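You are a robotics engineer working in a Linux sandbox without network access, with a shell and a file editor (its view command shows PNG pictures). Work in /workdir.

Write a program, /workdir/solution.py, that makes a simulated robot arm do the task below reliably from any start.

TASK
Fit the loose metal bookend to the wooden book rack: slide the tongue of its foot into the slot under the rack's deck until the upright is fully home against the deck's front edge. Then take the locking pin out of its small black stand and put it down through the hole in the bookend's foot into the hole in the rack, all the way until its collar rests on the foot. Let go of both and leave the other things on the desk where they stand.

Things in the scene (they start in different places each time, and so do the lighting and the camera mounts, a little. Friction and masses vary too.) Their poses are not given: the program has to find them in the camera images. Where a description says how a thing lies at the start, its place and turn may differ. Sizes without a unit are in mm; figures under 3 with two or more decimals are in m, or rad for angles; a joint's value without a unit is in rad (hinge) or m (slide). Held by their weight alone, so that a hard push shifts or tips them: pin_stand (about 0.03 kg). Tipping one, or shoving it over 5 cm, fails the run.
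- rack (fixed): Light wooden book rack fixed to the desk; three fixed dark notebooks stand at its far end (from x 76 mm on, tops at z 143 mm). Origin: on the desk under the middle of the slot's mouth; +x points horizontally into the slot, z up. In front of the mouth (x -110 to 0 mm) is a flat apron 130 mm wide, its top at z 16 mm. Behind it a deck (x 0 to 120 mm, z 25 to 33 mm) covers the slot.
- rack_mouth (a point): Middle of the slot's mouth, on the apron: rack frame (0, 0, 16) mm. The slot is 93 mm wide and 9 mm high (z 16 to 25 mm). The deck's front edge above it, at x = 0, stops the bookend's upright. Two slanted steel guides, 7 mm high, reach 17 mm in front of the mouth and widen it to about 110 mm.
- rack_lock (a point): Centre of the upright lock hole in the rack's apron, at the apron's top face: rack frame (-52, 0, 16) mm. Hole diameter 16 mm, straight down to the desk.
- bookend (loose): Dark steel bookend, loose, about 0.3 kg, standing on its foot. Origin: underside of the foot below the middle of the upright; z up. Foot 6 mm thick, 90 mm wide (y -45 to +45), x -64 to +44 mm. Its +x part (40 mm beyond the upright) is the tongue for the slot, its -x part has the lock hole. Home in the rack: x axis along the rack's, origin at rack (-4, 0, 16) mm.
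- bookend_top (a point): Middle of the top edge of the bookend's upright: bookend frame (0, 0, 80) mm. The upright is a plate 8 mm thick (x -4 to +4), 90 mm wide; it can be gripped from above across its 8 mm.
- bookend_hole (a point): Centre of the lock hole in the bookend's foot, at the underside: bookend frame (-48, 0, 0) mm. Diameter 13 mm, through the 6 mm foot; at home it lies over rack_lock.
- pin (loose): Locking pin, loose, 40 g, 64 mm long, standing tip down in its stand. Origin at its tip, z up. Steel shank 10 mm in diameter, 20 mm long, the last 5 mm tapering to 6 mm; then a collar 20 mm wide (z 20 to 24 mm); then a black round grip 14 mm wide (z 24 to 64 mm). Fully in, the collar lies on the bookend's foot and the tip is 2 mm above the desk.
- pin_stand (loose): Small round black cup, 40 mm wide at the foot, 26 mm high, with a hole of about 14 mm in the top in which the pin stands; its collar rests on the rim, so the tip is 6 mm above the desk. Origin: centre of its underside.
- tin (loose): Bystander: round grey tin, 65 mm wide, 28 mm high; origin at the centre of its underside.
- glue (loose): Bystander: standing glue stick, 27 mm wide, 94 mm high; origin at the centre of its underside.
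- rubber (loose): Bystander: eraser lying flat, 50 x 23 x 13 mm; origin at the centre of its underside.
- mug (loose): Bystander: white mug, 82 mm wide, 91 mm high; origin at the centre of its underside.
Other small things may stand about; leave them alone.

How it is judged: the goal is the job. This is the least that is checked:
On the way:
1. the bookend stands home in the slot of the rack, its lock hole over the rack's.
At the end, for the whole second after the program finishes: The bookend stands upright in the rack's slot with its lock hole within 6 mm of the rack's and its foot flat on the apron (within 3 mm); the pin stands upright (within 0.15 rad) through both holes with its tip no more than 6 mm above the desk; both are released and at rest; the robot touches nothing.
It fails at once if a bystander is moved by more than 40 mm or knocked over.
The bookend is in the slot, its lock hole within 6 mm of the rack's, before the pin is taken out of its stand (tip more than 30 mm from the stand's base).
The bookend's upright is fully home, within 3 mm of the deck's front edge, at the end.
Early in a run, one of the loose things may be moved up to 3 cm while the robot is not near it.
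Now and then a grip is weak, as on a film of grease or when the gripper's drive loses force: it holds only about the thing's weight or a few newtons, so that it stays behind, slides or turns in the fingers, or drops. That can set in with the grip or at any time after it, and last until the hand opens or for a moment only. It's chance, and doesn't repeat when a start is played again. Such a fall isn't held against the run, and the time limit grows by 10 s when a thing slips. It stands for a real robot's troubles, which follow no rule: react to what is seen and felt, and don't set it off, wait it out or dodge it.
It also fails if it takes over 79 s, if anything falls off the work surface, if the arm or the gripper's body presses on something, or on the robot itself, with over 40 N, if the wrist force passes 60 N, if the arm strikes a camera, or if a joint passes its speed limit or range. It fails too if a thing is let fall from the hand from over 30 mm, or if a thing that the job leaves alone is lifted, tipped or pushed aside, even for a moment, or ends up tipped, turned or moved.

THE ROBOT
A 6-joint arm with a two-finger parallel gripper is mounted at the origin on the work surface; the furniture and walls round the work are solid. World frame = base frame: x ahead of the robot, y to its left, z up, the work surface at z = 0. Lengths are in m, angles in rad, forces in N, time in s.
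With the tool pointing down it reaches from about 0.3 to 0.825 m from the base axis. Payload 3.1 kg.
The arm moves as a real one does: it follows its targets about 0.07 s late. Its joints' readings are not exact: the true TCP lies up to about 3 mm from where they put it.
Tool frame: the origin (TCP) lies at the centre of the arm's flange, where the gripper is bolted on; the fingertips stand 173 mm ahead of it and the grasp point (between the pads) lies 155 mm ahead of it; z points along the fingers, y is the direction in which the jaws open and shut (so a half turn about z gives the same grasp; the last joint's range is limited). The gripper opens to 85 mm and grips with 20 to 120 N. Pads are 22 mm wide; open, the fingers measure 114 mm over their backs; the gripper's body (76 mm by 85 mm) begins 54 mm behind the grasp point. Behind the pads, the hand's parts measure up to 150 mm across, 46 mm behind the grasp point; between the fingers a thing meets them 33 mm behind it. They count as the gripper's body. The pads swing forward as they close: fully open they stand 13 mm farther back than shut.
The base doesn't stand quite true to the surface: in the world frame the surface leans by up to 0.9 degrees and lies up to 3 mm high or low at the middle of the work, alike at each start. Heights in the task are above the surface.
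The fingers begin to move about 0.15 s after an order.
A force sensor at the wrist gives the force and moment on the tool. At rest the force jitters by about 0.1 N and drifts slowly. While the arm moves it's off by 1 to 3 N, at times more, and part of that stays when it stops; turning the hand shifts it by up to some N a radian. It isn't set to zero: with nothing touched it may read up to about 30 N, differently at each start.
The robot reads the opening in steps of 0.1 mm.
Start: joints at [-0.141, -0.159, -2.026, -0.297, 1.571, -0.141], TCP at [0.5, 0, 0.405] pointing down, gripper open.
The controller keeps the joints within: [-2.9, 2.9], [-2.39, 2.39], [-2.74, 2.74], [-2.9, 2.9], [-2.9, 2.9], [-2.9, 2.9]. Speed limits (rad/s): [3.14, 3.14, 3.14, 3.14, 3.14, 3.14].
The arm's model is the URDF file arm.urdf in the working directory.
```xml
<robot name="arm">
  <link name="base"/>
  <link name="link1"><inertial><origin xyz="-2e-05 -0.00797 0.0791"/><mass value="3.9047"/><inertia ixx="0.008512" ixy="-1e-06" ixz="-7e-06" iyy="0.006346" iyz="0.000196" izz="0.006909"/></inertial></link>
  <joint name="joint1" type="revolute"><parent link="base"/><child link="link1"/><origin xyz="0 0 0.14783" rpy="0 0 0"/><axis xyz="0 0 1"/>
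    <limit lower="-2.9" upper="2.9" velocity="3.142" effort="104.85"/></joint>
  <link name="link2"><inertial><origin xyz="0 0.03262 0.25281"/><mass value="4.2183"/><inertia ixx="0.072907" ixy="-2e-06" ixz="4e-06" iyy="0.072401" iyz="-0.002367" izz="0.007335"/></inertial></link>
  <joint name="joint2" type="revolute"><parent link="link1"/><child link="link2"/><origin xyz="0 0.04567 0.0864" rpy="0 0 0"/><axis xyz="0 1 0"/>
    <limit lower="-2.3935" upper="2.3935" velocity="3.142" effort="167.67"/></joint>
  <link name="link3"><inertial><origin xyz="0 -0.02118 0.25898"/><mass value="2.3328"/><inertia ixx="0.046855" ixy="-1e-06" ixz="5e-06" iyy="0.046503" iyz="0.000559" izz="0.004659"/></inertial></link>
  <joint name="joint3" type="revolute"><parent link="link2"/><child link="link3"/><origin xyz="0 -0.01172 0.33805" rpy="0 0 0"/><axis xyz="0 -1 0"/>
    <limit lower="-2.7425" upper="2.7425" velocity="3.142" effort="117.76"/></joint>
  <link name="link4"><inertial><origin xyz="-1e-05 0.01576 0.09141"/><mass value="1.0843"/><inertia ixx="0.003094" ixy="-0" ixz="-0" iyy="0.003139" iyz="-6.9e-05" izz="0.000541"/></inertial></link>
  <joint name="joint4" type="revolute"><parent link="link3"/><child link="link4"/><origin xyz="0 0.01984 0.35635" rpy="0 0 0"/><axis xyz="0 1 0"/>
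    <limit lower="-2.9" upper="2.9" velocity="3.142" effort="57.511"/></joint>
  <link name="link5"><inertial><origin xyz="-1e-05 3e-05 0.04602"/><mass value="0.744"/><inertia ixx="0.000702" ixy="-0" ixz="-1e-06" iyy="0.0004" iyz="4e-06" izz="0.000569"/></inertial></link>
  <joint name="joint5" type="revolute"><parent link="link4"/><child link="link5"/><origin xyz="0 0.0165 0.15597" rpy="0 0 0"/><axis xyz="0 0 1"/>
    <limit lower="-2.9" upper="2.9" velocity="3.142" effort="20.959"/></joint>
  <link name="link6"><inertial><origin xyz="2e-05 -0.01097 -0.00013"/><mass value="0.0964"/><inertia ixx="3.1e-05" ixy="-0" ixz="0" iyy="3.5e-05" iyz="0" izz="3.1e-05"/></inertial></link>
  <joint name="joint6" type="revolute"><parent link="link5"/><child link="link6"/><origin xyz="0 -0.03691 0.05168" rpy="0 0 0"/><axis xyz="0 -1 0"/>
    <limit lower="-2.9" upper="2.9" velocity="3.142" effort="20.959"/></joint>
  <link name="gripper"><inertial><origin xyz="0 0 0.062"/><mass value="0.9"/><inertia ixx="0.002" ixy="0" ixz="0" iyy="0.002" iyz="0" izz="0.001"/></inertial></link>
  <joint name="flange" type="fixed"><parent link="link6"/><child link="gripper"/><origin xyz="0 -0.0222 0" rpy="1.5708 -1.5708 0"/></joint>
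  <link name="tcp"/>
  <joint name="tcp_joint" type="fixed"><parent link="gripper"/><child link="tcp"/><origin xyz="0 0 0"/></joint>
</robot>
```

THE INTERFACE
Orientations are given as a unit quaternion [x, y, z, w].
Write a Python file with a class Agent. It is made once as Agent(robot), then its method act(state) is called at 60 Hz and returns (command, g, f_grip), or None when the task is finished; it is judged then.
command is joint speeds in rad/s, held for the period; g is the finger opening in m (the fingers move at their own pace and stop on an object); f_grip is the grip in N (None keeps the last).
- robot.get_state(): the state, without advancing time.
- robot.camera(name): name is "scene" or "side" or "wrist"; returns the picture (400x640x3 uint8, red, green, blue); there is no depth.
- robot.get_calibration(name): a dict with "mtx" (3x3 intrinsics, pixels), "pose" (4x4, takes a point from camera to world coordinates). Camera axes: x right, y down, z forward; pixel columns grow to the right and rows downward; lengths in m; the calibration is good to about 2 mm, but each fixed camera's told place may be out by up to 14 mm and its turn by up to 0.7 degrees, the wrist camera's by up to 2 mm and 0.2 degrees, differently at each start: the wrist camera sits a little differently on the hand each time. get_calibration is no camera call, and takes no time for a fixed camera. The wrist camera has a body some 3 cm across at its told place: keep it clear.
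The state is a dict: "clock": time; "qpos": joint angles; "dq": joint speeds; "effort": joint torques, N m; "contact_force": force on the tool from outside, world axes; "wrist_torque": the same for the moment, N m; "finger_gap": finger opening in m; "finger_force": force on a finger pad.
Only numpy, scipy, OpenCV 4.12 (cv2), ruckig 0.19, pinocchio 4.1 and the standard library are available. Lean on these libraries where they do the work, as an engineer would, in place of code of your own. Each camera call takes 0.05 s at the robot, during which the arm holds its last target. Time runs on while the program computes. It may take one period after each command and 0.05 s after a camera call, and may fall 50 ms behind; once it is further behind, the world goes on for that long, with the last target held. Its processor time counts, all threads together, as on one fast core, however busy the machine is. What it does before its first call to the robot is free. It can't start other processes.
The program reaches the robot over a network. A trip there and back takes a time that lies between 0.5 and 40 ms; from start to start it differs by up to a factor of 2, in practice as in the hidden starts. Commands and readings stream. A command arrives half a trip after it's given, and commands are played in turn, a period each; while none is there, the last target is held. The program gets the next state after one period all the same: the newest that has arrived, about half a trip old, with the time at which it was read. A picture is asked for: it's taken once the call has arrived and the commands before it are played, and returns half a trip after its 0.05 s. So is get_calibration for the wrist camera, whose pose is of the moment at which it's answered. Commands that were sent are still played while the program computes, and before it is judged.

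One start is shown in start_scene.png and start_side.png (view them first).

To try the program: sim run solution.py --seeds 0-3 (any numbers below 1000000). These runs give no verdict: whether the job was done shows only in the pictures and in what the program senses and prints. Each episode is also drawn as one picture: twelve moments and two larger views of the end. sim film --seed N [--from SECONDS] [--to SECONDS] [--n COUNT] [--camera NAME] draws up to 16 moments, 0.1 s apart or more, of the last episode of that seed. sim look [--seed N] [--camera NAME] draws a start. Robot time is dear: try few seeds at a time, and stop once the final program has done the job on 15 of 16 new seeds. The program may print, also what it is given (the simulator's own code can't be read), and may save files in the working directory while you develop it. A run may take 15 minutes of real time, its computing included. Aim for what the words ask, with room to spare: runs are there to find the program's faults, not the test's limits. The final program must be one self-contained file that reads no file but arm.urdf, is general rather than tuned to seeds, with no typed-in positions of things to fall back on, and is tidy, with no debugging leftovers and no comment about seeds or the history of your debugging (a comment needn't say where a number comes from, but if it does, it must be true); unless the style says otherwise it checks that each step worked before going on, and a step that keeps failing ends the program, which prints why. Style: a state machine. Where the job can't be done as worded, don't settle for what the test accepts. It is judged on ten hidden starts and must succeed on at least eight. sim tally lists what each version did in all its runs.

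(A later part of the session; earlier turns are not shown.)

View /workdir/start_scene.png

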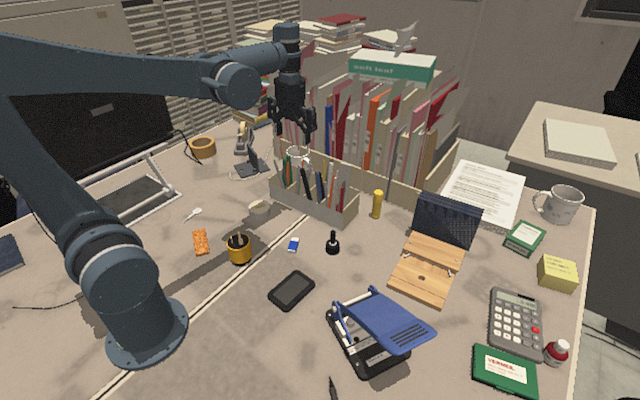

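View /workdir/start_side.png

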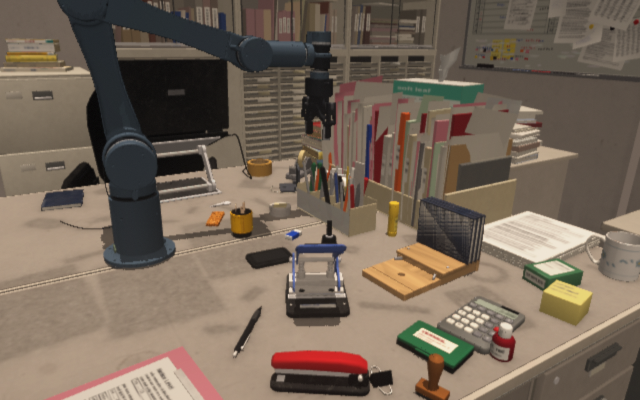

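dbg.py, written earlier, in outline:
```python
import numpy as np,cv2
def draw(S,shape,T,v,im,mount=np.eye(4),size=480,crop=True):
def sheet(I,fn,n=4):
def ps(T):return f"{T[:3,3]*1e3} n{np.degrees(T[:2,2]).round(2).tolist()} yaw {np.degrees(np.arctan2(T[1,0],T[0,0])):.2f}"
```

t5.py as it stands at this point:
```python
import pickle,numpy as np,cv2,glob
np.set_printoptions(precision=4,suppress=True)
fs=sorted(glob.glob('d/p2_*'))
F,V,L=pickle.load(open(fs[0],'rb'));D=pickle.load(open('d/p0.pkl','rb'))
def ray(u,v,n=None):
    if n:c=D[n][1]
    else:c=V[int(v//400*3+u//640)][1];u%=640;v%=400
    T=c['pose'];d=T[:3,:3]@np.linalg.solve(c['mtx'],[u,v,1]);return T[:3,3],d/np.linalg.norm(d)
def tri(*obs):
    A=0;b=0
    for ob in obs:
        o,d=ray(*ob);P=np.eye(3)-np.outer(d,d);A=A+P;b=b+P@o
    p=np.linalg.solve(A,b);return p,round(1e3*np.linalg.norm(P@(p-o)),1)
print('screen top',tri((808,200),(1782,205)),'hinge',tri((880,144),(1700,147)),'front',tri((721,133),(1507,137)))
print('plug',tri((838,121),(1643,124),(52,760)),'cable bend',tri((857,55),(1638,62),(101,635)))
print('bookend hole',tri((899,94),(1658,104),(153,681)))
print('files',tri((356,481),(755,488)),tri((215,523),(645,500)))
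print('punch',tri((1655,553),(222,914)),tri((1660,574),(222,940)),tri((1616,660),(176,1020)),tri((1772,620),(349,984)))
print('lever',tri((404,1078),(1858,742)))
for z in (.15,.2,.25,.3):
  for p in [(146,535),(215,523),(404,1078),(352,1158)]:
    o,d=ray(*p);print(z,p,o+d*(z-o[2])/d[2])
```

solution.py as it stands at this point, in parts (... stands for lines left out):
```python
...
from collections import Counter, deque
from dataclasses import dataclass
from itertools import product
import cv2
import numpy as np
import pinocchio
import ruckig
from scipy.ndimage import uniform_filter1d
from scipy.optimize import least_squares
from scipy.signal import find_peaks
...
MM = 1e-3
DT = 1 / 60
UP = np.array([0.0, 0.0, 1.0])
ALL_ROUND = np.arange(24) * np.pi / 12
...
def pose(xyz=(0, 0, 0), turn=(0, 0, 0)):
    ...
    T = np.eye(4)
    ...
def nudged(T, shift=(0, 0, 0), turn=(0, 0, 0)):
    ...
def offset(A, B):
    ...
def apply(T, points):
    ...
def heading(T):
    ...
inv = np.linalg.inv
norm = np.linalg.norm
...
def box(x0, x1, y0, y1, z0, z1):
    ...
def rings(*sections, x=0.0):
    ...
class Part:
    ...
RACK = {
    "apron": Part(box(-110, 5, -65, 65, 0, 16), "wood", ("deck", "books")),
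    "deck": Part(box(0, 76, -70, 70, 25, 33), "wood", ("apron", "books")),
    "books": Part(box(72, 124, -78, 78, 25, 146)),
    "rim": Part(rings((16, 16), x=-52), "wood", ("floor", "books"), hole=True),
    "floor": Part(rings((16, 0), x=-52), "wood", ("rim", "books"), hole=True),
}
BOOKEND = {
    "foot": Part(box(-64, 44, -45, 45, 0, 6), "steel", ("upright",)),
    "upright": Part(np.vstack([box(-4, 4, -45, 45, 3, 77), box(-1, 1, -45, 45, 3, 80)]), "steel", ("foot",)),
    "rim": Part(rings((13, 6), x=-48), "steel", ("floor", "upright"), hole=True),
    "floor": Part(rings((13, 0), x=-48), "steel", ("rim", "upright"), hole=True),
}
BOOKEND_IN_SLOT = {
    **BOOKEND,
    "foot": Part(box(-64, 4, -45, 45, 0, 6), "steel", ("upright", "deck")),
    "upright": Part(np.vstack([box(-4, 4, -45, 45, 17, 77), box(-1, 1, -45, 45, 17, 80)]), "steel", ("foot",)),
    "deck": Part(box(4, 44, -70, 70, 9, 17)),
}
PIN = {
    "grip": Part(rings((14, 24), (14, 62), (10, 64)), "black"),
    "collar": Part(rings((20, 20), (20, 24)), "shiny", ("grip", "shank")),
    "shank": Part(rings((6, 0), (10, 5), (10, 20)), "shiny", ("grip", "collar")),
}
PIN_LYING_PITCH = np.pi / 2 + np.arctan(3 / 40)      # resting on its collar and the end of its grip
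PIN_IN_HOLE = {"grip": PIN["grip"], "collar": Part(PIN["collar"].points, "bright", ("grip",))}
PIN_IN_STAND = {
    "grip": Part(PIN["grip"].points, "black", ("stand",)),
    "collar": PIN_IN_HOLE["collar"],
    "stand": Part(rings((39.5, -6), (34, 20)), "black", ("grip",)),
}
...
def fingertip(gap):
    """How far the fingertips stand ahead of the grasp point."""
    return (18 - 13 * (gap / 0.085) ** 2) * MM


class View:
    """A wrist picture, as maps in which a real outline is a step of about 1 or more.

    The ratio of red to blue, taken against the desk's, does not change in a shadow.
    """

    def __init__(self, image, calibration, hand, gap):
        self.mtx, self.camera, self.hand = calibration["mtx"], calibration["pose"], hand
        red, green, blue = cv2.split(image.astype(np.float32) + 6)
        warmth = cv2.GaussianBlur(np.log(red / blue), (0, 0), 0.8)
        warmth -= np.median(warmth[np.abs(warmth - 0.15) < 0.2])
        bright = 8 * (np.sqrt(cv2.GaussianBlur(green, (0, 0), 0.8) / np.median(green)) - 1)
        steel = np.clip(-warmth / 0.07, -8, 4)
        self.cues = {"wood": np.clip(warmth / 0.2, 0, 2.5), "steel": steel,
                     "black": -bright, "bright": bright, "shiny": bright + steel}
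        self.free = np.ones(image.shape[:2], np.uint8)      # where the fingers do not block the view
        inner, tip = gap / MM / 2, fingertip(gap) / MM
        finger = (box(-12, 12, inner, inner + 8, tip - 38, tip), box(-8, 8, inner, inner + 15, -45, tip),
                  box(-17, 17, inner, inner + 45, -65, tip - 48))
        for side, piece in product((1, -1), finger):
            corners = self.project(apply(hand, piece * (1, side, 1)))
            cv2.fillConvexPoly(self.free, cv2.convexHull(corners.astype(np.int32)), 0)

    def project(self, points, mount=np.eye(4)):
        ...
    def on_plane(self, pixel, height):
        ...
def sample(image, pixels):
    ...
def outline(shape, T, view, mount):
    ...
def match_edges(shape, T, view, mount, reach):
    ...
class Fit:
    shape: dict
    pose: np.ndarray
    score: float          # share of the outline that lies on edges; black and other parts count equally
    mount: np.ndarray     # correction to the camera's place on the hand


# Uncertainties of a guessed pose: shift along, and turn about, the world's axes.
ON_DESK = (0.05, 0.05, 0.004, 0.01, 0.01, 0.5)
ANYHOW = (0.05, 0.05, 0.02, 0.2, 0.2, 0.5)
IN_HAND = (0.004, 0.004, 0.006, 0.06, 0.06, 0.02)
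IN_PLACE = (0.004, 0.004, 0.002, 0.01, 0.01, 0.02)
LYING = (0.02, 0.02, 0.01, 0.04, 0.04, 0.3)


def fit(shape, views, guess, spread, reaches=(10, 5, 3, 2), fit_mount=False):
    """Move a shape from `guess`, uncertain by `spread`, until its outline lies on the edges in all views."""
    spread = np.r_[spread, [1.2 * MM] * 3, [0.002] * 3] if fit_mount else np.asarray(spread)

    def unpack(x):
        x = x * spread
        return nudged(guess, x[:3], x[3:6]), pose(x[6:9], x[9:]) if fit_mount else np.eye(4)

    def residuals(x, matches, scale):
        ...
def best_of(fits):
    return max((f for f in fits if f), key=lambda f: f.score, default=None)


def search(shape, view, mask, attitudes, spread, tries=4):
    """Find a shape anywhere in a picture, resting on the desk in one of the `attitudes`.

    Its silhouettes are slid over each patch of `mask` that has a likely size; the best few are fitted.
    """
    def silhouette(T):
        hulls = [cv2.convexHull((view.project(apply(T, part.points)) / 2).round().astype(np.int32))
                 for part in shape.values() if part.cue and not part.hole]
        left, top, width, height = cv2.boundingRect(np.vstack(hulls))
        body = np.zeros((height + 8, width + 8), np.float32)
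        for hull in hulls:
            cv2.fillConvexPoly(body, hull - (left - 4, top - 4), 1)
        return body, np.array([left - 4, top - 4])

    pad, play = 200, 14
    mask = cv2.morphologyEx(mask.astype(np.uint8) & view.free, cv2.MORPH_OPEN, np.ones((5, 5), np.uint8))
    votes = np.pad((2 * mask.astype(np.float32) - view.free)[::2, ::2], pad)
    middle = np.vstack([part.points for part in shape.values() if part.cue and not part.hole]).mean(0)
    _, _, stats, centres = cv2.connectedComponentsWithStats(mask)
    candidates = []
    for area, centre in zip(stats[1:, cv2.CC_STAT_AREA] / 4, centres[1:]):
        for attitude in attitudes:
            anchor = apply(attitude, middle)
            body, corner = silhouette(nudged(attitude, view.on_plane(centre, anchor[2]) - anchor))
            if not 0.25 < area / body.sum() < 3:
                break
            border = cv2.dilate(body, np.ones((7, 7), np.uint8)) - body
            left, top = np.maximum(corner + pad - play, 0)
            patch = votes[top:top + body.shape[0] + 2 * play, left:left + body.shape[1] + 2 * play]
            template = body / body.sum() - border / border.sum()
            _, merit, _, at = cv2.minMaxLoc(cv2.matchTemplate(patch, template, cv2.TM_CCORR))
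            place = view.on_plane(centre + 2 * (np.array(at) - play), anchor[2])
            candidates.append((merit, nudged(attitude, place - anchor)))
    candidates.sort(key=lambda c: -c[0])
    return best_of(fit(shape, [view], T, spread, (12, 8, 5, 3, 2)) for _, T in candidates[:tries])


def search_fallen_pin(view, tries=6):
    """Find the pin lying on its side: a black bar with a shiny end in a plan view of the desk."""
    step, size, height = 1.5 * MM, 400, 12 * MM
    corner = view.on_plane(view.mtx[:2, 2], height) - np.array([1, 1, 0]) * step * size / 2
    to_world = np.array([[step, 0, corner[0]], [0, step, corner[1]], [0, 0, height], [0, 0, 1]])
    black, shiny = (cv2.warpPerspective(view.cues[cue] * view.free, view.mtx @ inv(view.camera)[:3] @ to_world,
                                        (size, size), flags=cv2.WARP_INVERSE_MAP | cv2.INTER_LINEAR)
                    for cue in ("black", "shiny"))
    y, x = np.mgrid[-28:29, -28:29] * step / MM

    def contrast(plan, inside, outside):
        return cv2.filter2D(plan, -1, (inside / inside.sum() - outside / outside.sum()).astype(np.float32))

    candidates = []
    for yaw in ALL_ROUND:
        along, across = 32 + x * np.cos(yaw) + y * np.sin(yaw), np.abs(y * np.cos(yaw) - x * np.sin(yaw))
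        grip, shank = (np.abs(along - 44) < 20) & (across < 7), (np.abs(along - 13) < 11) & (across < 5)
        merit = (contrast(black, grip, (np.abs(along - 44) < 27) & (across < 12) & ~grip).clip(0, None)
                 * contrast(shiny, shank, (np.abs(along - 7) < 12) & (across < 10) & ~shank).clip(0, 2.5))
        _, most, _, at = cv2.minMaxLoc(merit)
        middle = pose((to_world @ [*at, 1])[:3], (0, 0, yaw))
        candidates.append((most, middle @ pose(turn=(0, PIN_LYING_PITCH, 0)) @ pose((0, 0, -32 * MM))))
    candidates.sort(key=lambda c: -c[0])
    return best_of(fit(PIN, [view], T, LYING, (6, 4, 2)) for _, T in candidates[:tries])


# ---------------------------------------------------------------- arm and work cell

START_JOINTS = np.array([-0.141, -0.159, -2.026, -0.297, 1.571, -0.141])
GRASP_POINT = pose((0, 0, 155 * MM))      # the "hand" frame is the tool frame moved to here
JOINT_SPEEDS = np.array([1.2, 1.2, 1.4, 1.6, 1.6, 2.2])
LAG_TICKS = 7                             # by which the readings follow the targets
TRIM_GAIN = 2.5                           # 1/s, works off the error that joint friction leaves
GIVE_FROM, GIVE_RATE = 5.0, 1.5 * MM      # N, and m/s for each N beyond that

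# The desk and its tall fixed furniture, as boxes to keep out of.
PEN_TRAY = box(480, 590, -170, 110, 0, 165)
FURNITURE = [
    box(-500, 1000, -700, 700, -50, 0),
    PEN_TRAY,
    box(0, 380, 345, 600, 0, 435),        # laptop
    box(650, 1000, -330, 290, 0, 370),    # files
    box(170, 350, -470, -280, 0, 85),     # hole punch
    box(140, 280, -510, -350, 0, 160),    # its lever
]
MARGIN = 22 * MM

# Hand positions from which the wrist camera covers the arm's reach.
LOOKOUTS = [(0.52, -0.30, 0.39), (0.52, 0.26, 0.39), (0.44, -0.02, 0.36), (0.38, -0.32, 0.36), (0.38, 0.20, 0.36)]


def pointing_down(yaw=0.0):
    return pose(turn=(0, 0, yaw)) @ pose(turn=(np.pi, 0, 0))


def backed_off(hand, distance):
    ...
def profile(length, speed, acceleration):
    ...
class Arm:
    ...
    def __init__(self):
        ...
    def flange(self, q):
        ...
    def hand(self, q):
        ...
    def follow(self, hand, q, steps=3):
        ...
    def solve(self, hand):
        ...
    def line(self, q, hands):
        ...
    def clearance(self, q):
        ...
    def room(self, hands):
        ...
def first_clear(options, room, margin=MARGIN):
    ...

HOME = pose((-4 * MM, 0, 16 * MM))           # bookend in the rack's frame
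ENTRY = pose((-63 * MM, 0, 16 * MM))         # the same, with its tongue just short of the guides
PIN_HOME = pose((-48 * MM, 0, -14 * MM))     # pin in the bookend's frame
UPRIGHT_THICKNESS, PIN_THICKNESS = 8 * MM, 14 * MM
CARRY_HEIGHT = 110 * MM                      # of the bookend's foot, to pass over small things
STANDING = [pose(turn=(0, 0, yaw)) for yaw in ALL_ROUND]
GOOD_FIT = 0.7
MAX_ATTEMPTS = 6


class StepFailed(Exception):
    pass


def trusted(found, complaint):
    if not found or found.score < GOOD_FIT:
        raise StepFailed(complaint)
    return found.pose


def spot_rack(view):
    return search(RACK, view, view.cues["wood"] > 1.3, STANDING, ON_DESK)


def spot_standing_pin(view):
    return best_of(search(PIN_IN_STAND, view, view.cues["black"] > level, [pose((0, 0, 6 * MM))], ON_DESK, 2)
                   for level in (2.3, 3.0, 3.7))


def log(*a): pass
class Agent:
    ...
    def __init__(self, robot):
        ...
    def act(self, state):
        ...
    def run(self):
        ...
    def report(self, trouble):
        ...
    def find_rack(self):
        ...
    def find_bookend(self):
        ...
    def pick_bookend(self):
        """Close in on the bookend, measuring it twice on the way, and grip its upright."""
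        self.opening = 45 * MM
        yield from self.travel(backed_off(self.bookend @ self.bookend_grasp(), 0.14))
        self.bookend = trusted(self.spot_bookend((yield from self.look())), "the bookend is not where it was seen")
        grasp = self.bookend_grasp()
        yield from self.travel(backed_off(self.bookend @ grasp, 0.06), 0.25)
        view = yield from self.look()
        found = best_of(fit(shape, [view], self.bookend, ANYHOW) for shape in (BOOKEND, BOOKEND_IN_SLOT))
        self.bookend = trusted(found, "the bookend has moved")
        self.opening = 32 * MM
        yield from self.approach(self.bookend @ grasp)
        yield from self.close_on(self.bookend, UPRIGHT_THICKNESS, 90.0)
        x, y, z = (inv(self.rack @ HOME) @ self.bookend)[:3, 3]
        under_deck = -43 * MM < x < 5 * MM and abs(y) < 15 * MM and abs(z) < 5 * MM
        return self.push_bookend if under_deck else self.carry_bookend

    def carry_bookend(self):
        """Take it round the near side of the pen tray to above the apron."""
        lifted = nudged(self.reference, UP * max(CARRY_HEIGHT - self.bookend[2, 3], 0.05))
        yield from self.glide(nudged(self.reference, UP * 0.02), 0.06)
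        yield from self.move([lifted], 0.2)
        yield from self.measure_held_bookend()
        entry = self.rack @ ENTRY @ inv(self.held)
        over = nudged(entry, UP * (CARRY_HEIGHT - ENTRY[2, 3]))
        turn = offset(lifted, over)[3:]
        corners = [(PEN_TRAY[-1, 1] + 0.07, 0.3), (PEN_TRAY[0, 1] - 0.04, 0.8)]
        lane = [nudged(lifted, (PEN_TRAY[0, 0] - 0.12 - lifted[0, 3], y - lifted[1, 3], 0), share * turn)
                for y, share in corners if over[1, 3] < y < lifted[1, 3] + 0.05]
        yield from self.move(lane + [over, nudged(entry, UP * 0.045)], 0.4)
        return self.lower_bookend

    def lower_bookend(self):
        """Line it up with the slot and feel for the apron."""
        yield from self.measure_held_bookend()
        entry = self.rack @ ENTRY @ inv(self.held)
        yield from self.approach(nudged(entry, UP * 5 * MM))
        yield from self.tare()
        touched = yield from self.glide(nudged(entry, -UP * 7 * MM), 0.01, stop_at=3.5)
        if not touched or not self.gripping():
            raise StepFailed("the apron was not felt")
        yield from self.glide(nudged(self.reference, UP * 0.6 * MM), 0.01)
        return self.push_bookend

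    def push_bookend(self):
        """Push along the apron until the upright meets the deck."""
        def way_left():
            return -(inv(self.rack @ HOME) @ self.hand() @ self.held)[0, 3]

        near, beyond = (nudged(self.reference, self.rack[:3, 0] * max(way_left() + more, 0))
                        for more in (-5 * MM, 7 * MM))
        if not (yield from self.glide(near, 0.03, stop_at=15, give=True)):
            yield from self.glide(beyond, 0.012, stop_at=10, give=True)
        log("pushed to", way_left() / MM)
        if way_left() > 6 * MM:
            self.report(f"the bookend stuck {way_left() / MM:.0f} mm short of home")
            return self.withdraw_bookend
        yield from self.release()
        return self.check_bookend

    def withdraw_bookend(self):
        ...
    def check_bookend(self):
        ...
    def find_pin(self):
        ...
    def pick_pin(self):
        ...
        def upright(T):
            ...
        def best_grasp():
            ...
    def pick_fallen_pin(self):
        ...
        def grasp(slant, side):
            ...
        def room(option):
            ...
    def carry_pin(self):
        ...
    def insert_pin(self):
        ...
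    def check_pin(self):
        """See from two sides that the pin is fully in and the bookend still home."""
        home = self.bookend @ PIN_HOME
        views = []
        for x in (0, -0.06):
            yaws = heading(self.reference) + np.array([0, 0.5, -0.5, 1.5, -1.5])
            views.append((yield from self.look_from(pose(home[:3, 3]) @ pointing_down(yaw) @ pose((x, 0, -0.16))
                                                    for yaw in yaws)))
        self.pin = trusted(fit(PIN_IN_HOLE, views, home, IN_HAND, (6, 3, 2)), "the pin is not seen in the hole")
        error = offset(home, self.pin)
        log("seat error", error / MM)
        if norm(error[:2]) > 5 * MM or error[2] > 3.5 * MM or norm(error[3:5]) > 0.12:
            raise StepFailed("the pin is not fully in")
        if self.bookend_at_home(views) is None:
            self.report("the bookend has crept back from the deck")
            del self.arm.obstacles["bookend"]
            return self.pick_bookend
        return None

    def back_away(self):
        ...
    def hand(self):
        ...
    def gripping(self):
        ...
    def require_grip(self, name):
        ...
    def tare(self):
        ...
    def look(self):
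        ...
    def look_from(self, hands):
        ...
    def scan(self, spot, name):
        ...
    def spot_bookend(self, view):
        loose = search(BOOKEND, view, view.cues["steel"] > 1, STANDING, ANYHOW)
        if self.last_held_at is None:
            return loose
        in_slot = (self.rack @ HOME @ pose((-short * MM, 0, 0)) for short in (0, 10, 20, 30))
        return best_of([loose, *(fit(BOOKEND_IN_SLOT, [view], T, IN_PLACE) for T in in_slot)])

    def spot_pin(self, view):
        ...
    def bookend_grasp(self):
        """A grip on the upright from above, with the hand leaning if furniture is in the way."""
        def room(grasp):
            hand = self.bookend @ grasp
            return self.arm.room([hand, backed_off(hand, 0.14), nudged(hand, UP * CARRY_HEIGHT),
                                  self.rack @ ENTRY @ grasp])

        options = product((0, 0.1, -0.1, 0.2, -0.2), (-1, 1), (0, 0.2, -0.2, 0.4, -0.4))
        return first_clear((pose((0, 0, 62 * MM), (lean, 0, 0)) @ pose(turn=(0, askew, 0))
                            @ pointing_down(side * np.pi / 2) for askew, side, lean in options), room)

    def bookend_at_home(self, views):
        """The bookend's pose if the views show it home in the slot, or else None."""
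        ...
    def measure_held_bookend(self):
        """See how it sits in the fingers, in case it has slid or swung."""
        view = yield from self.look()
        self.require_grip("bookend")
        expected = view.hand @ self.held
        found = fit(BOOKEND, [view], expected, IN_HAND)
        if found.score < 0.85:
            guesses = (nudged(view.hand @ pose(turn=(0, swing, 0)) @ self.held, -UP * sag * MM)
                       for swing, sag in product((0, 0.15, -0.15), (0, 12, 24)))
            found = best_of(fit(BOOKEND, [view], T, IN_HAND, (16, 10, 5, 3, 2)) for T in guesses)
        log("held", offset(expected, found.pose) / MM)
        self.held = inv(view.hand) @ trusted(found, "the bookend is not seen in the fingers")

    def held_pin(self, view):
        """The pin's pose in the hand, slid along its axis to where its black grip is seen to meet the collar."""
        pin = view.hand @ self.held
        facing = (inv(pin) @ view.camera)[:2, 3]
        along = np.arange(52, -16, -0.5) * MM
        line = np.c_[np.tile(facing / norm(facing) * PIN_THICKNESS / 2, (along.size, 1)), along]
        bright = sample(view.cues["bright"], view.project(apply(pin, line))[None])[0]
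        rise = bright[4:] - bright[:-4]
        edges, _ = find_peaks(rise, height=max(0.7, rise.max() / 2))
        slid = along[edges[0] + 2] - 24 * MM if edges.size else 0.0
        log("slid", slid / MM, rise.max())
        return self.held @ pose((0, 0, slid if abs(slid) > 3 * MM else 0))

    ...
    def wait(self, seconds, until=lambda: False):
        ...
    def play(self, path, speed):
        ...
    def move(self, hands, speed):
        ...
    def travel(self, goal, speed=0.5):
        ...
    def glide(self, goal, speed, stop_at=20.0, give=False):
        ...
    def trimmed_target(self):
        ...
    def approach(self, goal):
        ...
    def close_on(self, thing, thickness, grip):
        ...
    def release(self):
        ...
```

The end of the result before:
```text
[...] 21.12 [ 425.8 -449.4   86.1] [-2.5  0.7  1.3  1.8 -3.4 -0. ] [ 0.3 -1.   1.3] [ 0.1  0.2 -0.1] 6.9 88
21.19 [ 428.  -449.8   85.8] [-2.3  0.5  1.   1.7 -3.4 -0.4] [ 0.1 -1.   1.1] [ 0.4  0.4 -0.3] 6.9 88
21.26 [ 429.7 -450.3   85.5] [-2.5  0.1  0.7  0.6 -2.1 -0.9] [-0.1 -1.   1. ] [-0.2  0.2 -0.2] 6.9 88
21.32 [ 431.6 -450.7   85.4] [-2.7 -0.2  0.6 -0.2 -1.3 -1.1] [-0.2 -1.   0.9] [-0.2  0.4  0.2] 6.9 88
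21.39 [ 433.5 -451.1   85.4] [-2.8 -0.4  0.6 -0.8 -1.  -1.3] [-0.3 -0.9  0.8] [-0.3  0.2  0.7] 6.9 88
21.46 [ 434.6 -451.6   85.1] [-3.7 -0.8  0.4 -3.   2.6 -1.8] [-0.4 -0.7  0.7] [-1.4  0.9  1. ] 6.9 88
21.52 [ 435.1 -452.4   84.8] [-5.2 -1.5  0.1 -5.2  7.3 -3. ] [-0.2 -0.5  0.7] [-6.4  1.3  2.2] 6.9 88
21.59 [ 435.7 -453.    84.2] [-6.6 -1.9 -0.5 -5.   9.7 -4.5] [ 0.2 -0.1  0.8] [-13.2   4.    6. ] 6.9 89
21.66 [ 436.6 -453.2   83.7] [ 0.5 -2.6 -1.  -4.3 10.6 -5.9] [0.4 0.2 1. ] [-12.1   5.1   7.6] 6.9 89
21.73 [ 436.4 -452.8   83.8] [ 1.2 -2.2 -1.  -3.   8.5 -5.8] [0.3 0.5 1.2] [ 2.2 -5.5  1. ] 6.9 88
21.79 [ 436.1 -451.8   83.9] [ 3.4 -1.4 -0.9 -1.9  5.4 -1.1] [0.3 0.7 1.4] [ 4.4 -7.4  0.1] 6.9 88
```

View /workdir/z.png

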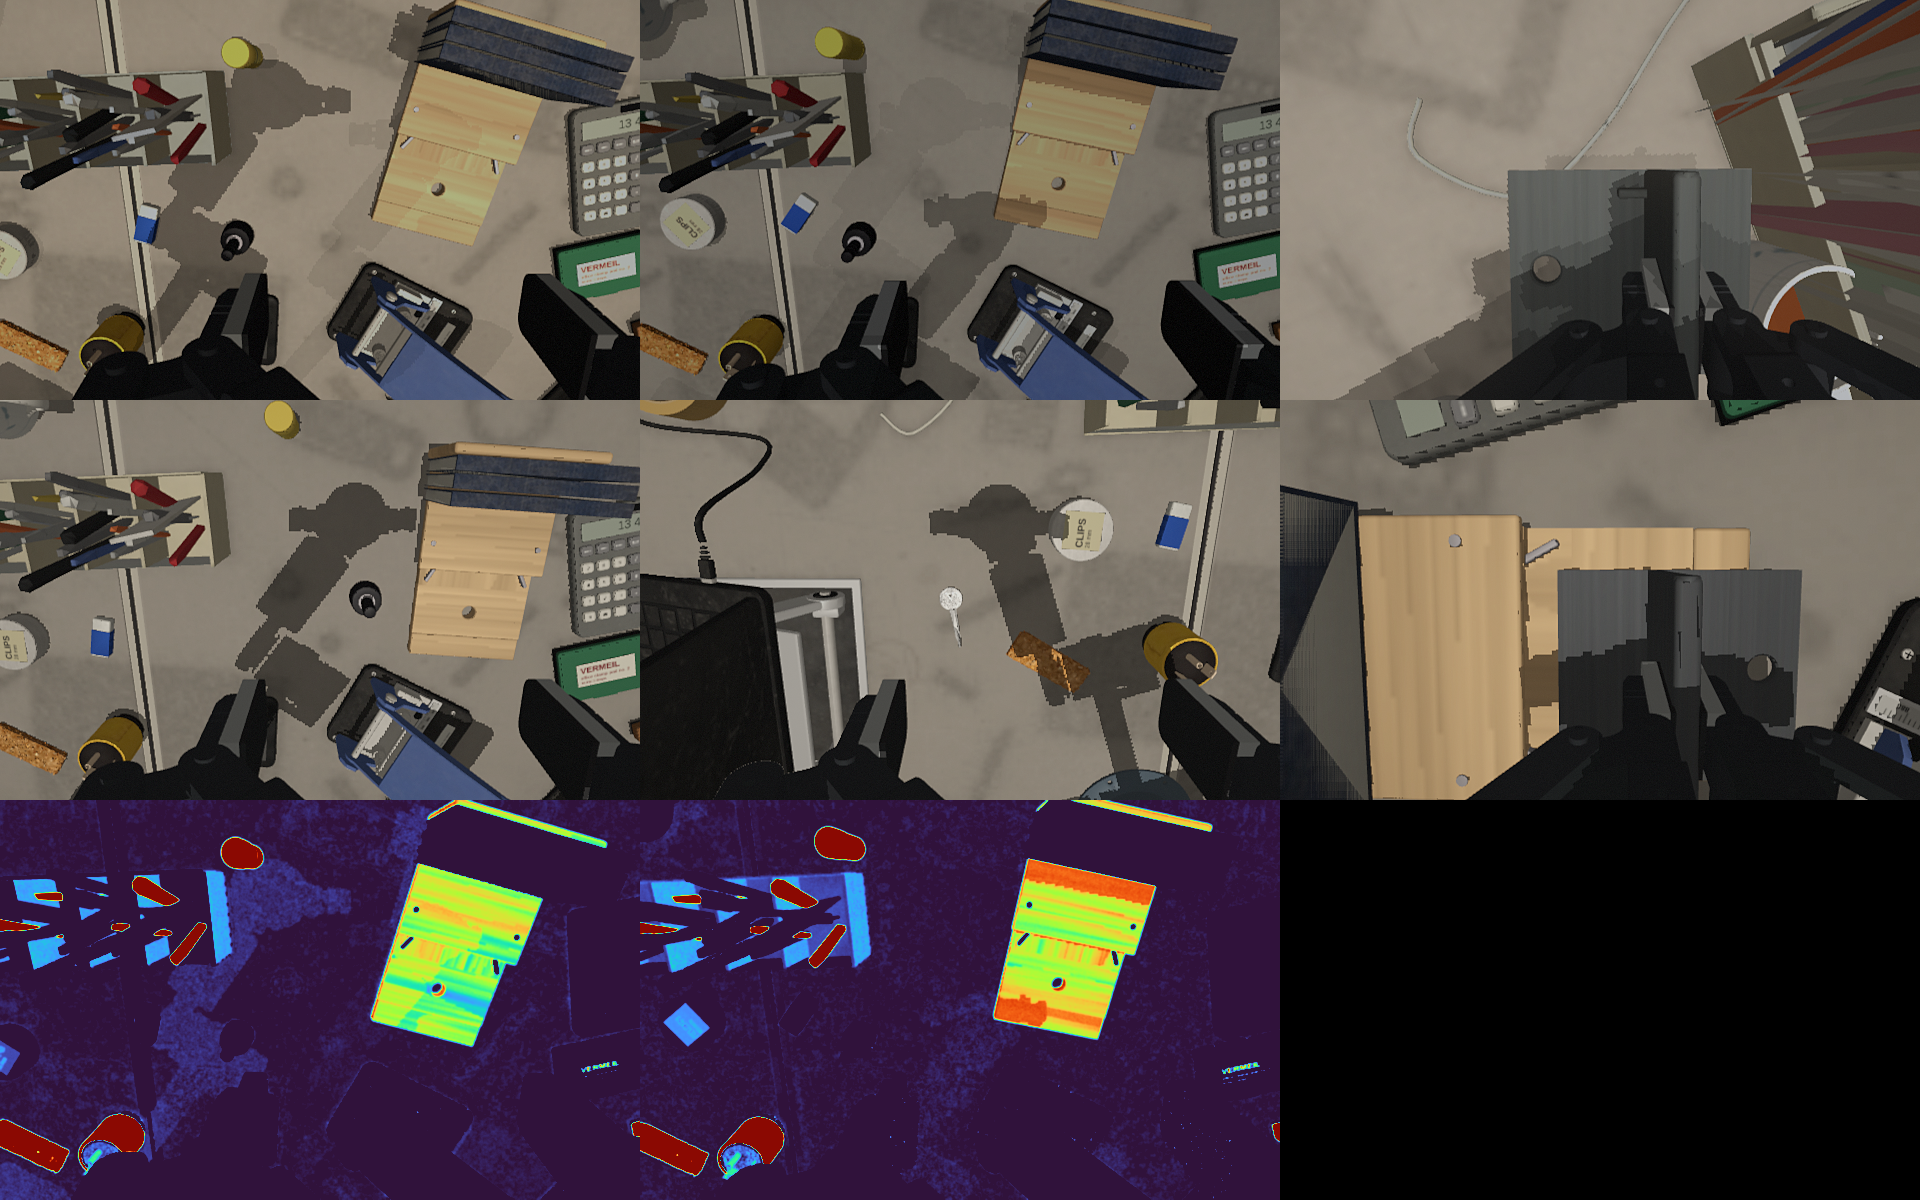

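```bash
cd /workdir; cat > t8.py <<'E'
from dbg import *;import pickle,glob
F,V2,L=pickle.load(open(glob.glob('d/p2_*')[0],'rb'));F,V1,L=pickle.load(open(sorted(glob.glob('d/p1_*'))[0],'rb'))
R=load(4)['views'];V=[V2[3],V2[4],load(2)['views'][4],R[5],R[6],R[7],load(3)['views'][5],load(0)['views'][5],V1[5]]
pickle.dump(([],V,[]),open('d/p3_.pkl','wb'))
sheet([(255*(v[0][...,::-1]/255)**.7).astype(np.uint8) for v in V],'z.png',3)
E
python t8.py
```

View /workdir/z.png

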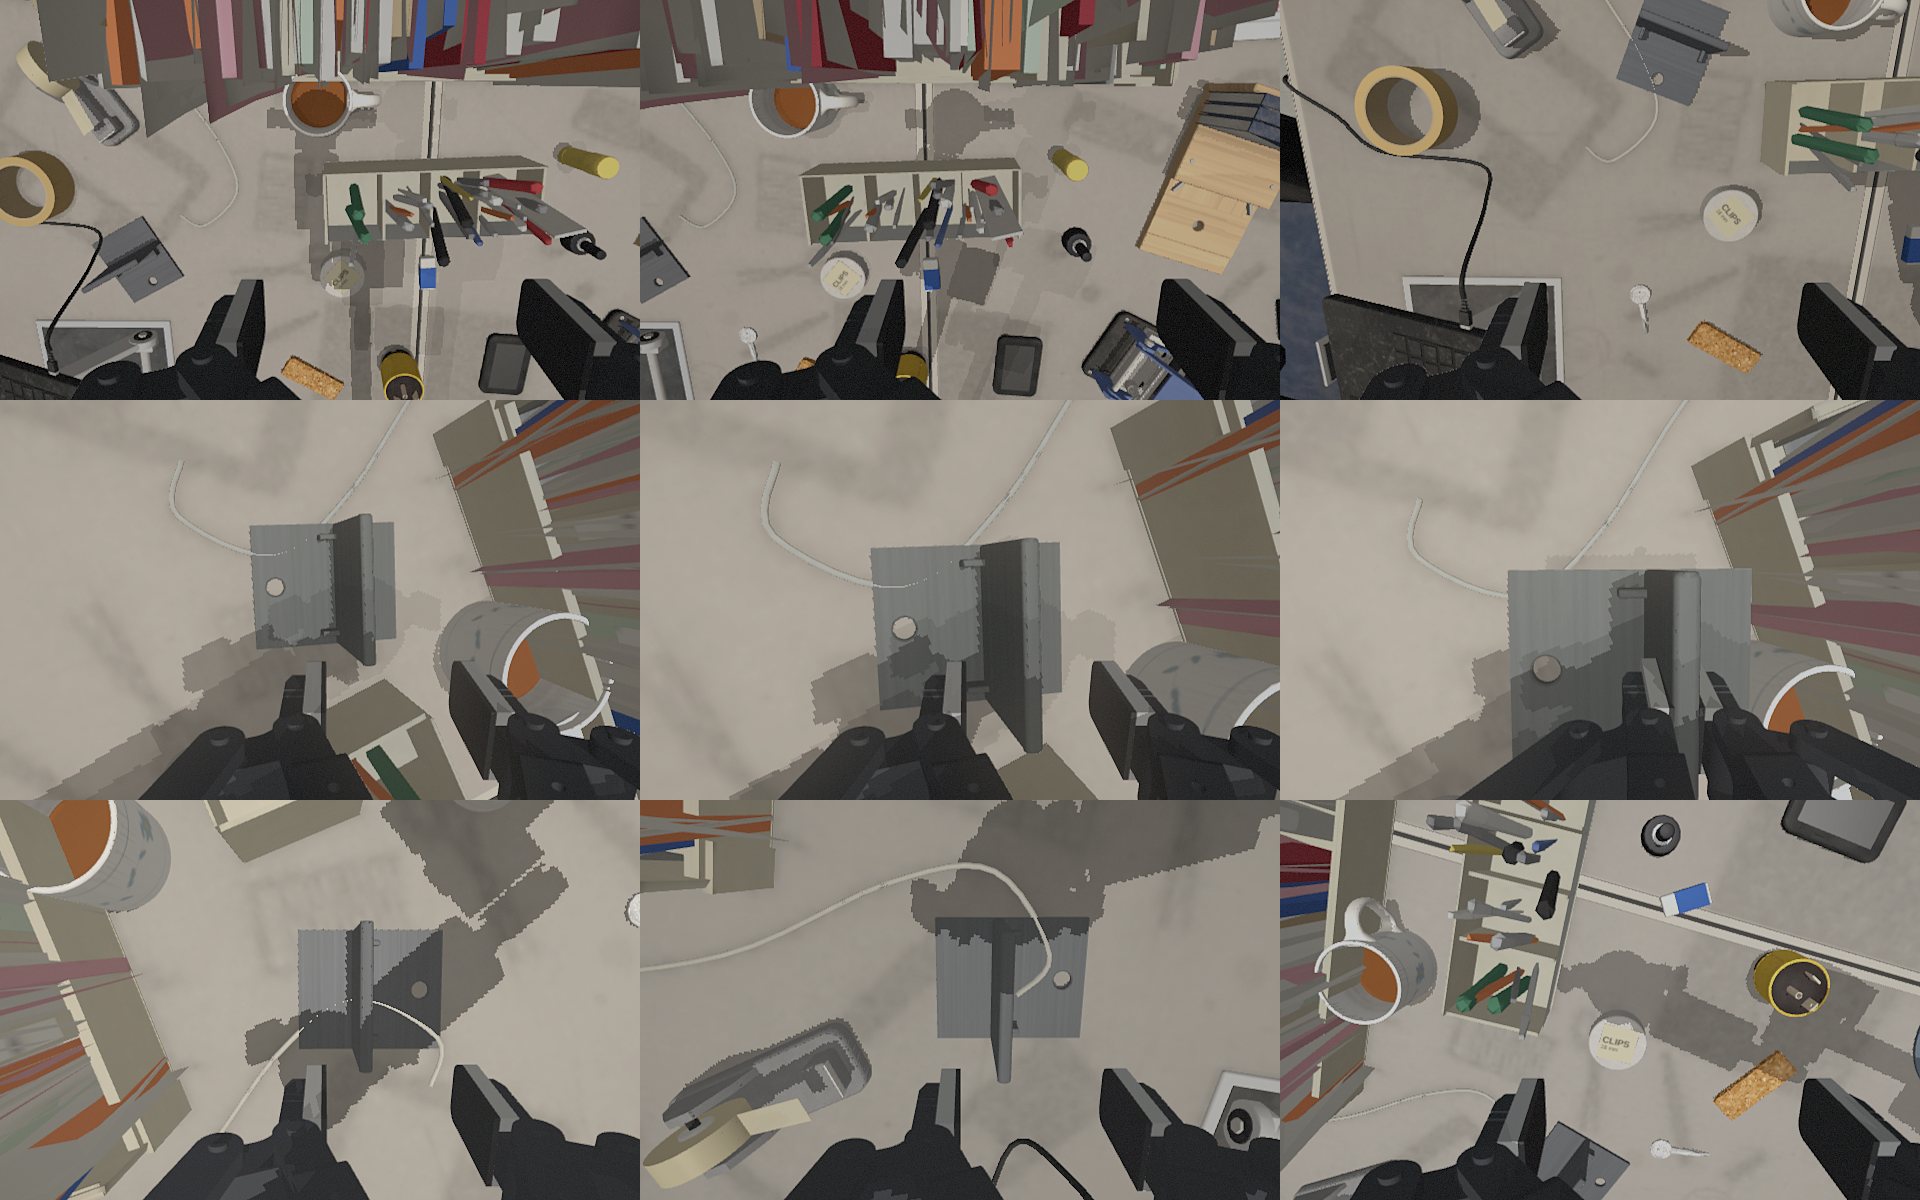

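```bash
cd /workdir; sed -e '/^print(.laptop/,$d; s/p1_/p3_/' t3.py > t5.py; cat >> t5.py <<'E'
print('holder',tri((433,435),(1112,430),(1692,466),(773,887),(191,1108)))
print('orange low',tri((452,486),(1137,499),(1705,522),(140,1086)),'orange top',tri((28,1148),(112,85)))
print('maroon low',tri((472,571),(1158,603),(138,975)),'top',tri((214,122),(640,106)))
print('mug',tri((317,104),(783,105)),tri((560,670),(1850,722)))
E
python t5.py
cat > ed.py <<'E'
s=open('solution.py').read()
def rep(a,b):
    global s
    assert s.count(a)==1,(a,s.count(a));s=s.replace(a,b)
def span(a,b,new):
    global s
    i=s.index(a);j=s.index(b,i) if b else len(s);s=s[:i]+new+s[j:]
def save():open('solution.py','w').write(s)
E
python - <<'E'
from ed import *
rep("    box(650, 1000, -330, 290, 0, 370),    # files\n","    box(690, 1000, -330, 290, 0, 370),    # files\n    box(650, 690, 170, 290, 185, 300),    # sheets that lean out of them\n")
span('        warmth = cv2.Gauss','        self.free =','''        warmth, greenness = (cv2.GaussianBlur(np.log(colour / blue), (0, 0), 0.8) for colour in (red, green))
        greyish = np.abs(warmth - 0.15) < 0.2
        warmth, greenness = warmth - np.median(warmth[greyish]), greenness - np.median(greenness[greyish])
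        bright = 8 * (np.sqrt(cv2.GaussianBlur(green, (0, 0), 0.8) / np.median(green)) - 1)
        steel = np.clip(-warmth / 0.07, -8, 4)
        self.cues = {"wood": np.clip(np.maximum(warmth / 0.2, greenness / 0.13), 0, 2.5), "steel": steel,
                     "black": -bright, "bright": bright, "shiny": bright + steel}
''')
rep("The ratio of red to blue, taken against the desk's, does not change in a shadow.","Ratios of colours, taken against the desk's, hardly change in a shadow.")
rep("and turn about, the world's axes.\nON","and turn about, the thing's own axes.\nON")
rep("IN_HAND = (0.004, 0.004, 0.006, 0.06, 0.06, 0.02)","HELD_FAST = (0.002, 0.003, 0.005, 0.002, 0.002, 0.01)\nHELD_LOOSELY = (0.002, 0.01, 0.01, 0.1, 0.002, 0.01)\nIN_HOLE = (0.004, 0.004, 0.006, 0.06, 0.06, 0.02)")
rep("LYING = (0.02, 0.02, 0.01, 0.04, 0.04, 0.3)","LYING = (0.01, 0.02, 0.02, 0.3, 0.04, 0.01)")
rep("nudged(guess, x[:3], x[3:6])","guess @ pose(x[:3], x[3:6])")
rep('''    mask = cv2.morphologyEx(mask.astype(np.uint8) & view.free, cv2.MORPH_OPEN, np.ones((5, 5), np.uint8))
''','''    mask = cv2.medianBlur(mask.astype(np.uint8) & view.free, 3)
    for operation in (cv2.MORPH_CLOSE, cv2.MORPH_OPEN):
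        mask = cv2.morphologyEx(mask, operation, np.ones((7, 7), np.uint8))
''')
rep('return search(RACK, view, view.cues["wood"] > 1.3, STANDING, ON_DESK)','return best_of(search(RACK, view, view.cues["wood"] > level, STANDING, ON_DESK) for level in (0.5, 1.1))')
rep("ON_DESK, 2)\n                   for level in (2.3, 3.0, 3.7))","ON_DESK, 3)\n                   for level in (1.6, 2.3, 3.0, 3.7))")
rep('loose = search(BOOKEND, view, view.cues["steel"] > 1, STANDING, ANYHOW)','loose = best_of(search(BOOKEND, view, view.cues["steel"] > level, STANDING, ANYHOW) for level in (1, 0.5, 1.8))')
rep('''    return max((f for f in fits if f), key=lambda f: f.score, default=None)
''','''    """The fit with the highest score, if any; one that is all but perfect ends the search."""
    best = None
    for found in filter(None, fits):
        if found.score > 0.93:
            return found
        if not best or found.score > best.score:
            best = found
    return best
''')
rep("home, IN_HAND, (6","home, IN_HOLE, (6")
span("        expected = view.hand @ self.held\n","    def held_pin",'''        found = fit(BOOKEND, [view], view.hand @ self.held, HELD_FAST)
        if found.score < 0.8:
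            guesses = (nudged(view.hand @ pose(turn=(0, swing, 0)) @ self.held, -UP * sag * MM)
                       for swing, sag in product((0, 0.15, -0.15), (0, 12, 24, -12)))
            found = best_of([found, *(fit(BOOKEND, [view], T, HELD_LOOSELY, (16, 10, 5, 3, 2)) for T in guesses)])
        log("held", offset(view.hand @ self.held, found.pose) / MM, found.score)
        self.held = inv(view.hand) @ trusted(found, "the bookend is not seen in the fingers", 0.55)

''')
rep('''def trusted(found, complaint):
    if not found or found.score < GOOD_FIT:''','''def trusted(found, complaint, least=GOOD_FIT):
    if not found or found.score < least:''')
rep('''        yield from self.close_on(self.bookend, UPRIGHT_THICKNESS, 90.0)
''','''        yield from self.close_on(self.bookend, UPRIGHT_THICKNESS, 25.0)
        normal = self.held[:3, 0]      # the pads turn the upright until it lies flat between them
        self.held = pose(turn=np.cross(normal, (0, np.sign(normal[1]), 0))) @ self.held
''')
rep('''        yield from self.move([lifted], 0.2)
''','''        self.grip = FIRM_GRIP
        yield from self.move([lifted], 0.2)
''')
rep('''        near, beyond =''','''        self.grip = FIRM_GRIP
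        near, beyond =''')
rep("GOOD_FIT = 0.7","FIRM_GRIP = 90.0\nGOOD_FIT = 0.7")
rep('''        yield from self.glide(nudged(self.reference, UP * 0.6 * MM), 0.01)
''','''        if self.attempts[self.withdraw_bookend]:
            self.opening = 16 * MM      # after it has stuck once, let it settle flat on the apron
            yield from self.wait(0.5)
            yield from self.close_on(self.hand() @ self.held, UPRIGHT_THICKNESS, FIRM_GRIP)
''')
rep("= 5.0, 1.5 * MM","= 7.0, 1.5 * MM")
rep("(0.52, 0.26, 0.39)","(0.56, 0.26, 0.42)")
rep("(0.52, -0.30, 0.39)","(0.52, -0.30, 0.42)")
rep("(0, 0.1, -0.1, 0.2, -0.2), (-1, 1)","(0, 0.1, -0.1, 0.2, -0.2, 0.28, -0.28), (-1, 1)")
save()
E
cat > t9.py <<'E'
from dbg import *;import solution as S;from solution import *;import pickle,glob,time
A=Agent(None);A.arm.camera=np.array([.0742,-.0245,-.123])
for s in range(8):
    R=load(s);W=[View(*v) for v in R['views']]
    print(s,'rack',round(spot_rack(W[0]).score,2),'pin',[round(getattr(spot_standing_pin(w),'score',0)*100) for w in W[:12]],'be',[round(getattr(A.spot_bookend(w),'score',0)*100) for w in W[:8]])
for f in glob.glob('d/p1_*'):
    W=[View(v[0],v[1],v[2]@GRASP_POINT,.085) for v in pickle.load(open(f,'rb'))[1]]
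    print([[round(getattr(g(w),'score',0)*100) for w in W] for g in (spot_rack,spot_standing_pin,A.spot_bookend)])
A.rack=pose((.53,-.4,0),(0,0,-.2))
for r in (.45,.53,.6,.68):
  for az in (16,22,28,35,42):
    row=[]
    for yaw in (-50,-25,0,25,50):
        A.bookend=pose((r*np.cos(np.radians(az)),r*np.sin(np.radians(az)),-.005),(0,0,np.radians(yaw)))
        try:
            g=A.bookend_grasp();h=A.bookend@g;row.append(f"{g[0,2]:5.1f}{g[1,2]:5.1f}{np.sign(g[1,0]):3.0f} c{1e3*A.arm.room([h,backed_off(h,.14),nudged(h,UP*.11)]):3.0f}")
        except StepFailed:row.append(' '*14+'none')
    print(A.bookend[:2,3]*1e3,'|'.join(row))
E
OMP_NUM_THREADS=1 python t9.py
```

```text
holder (array([ 0.6868,  0.2651, -0.0023]), np.float64(0.8))
orange low (array([0.679 , 0.2273, 0.0268]), np.float64(21.4)) orange top (array([0.6743, 0.2501, 0.2079]), np.float64(35.5))
maroon low (array([ 0.6895,  0.1522, -0.0161]), np.float64(2.0)) top (array([0.659 , 0.2071, 0.1833]), np.float64(7.1))
mug (array([0.6617, 0.1129, 0.0868]), np.float64(0.5)) (array([0.6913, 0.0823, 0.0661]), np.float64(7.1))
0 rack 1.0 pin [97, 29, 100, 100, 41, 29, 18, 10, 27, 77, 100, 100] be [48, 60, 52, 59, 100, 99, 99, 49]
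1 rack 1.0 pin [100, 12, 35, 18, 23, 100, 21, 100, 23, 100, 23, 100] be [44, 34, 24, 49, 100, 48, 100, 46]
2 rack 1.0 pin [100, 99, 94, 94, 28, 100, 25, 100, 20, 100, 22, 100] be [48, 32, 40, 48, 98, 49, 98, 49]
3 rack 1.0 pin [98, 96, 100, 100, 28, 27, 8, 14, 23, 20, 97, 80] be [48, 58, 54, 64, 99, 97, 99, 51]
4 rack 0.99 pin [95, 23, 82, 95, 23, 34, 16, 13, 23, 32, 18, 17] be [48, 38, 47, 33, 100, 98, 89, 53]
5 rack 1.0 pin [95, 31, 94, 98, 34, 95, 33, 93, 100, 35, 95, 32] be [54, 99, 99, 52, 39, 53, 100, 100]
6 rack 1.0 pin [98, 30, 92, 97, 31, 97, 30, 92, 97, 31, 98, 31] be [46, 100, 81, 53, 51, 49, 100, 79]
7 rack 1.0 pin [94, 99, 96, 90, 27, 14, 21, 15, 4, 20, 100, 100] be [50, 55, 55, 51, 97, 98, 97, 73]
[[18, 35, 41, 99, 87, 30, 22, 0, 0], [96, 99, 100, 24, 100, 100, 25, 22, 29], [100, 55, 53, 57, 42, 99, 100, 100, 99]]
[[8, 37, 58, 99, 98, 20, 37, 0, 0], [100, 100, 99, 100, 100, 45, 28, 15, 15], [100, 51, 33, 41, 34, 83, 99, 99, 99]]
[[11, 100, 94, 99, 87, 25, 41, 0, 0], [100, 98, 96, 100, 94, 42, 24, 24, 11], [99, 57, 30, 47, 53, 25, 98, 100, 99]]
[[12, 100, 99, 100, 100, 10, 23, 0, 0], [93, 100, 96, 29, 100, 100, 24, 25, 31], [100, 67, 46, 55, 38, 83, 100, 100, 100]]
[432.6 124. ]   0.3  0.2 -1 c 20|  0.3  0.2 -1 c 10|  0.3 -0.4 -1 c 22|  0.0 -0.4  1 c 30|  0.0 -0.2  1 c 22
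[417.2 168.6]  -0.0  0.2 -1 c 26| -0.0 -0.0 -1 c 23| -0.0 -0.2 -1 c 26|  0.0 -0.0  1 c 42| -0.0 -0.2 -1 c 33
[397.3 211.3]  -0.0  0.2 -1 c 26| -0.0 -0.0 -1 c 70| -0.0 -0.0 -1 c 44| -0.0 -0.0 -1 c 33| -0.0 -0.0 -1 c 53
[368.6 258.1]  -0.1 -0.0  1 c 26| -0.0 -0.0 -1 c 43| -0.0 -0.0 -1 c 43| -0.0 -0.0 -1 c 43| -0.0 -0.0 -1 c 33
[334.4 301.1]  -0.3  0.2 -1 c  8| -0.1  0.4 -1 c 27| -0.0  0.4 -1 c 35| -0.0  0.4 -1 c 24|  0.3  0.4 -1 c 19
[509.5 146.1]   0.3 -0.4 -1 c 10|  0.2 -0.4  1 c 22|  0.0 -0.4  1 c 27| -0.2 -0.4 -1 c 23| -0.3 -0.4 -1 c 11
[491.4 198.5]  -0.0 -0.2 -1 c 25| -0.0 -0.4 -1 c 47| -0.0 -0.2 -1 c 27| -0.0 -0.2 -1 c 40| -0.0 -0.0 -1 c 35
[468.  248.8]  -0.0  0.4 -1 c 22| -0.0 -0.0 -1 c 44| -0.0 -0.0 -1 c 44| -0.0 -0.0 -1 c 61| -0.0 -0.0 -1 c 82
[434.2 304. ]  -0.1 -0.4  1 c 27| -0.0  0.4 -1 c 23| -0.0  0.2 -1 c 32| -0.0 -0.0 -1 c 24| -0.0 -0.0 -1 c 24
[393.9 354.6]               none|              none|              none|              none| -0.2  0.4 -1 c  7
[576.8 165.4]   0.3 -0.2 -1 c 19|  0.3 -0.2  1 c 25|  0.2 -0.4 -1 c 23| -0.0 -0.4 -1 c 22| -0.1 -0.4  1 c 22
[556.3 224.8]  -0.0 -0.0 -1 c 29|  0.0 -0.0  1 c 31| -0.0 -0.2 -1 c 27| -0.0 -0.2 -1 c 29| -0.0 -0.4 -1 c 29
[529.8 281.7]   0.0 -0.0  1 c 69| -0.0 -0.0 -1 c 57| -0.0 -0.0 -1 c 53| -0.0 -0.0 -1 c 45| -0.0 -0.0 -1 c 26
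[491.5 344.1]   0.0 -0.0  1 c 23| -0.0 -0.0 -1 c 23| -0.0 -0.0 -1 c 23| -0.0 -0.0 -1 c 23| -0.0 -0.0 -1 c 23
[445.9 401.5]  -0.3  0.2  1 c 16| -0.3  0.2 -1 c 17| -0.3  0.4 -1 c 22| -0.1  0.4 -1 c 24| -0.0  0.4 -1 c 26
[653.7 187.4]               none|              none|              none|              none|              none
[630.5 254.7]               none|              none|              none|              none|              none
[600.4 319.2]   0.1  0.4  1 c 23|  0.3  0.4 -1 c 17| -0.1 -0.4  1 c 26|  0.1 -0.2  1 c 24|  0.0 -0.2  1 c 28
[557. 390.]   0.0  0.4  1 c 28| -0.0  0.2 -1 c 34| -0.0  0.2 -1 c 43|  0.0  0.2  1 c 44|  0.0  0.2  1 c 37
[505.3 455. ]  -0.3 -0.4  1 c 21| -0.3  0.4 -1 c 25| -0.2  0.4 -1 c 22| -0.0  0.4 -1 c 16|  0.2  0.4 -1 c 23
```

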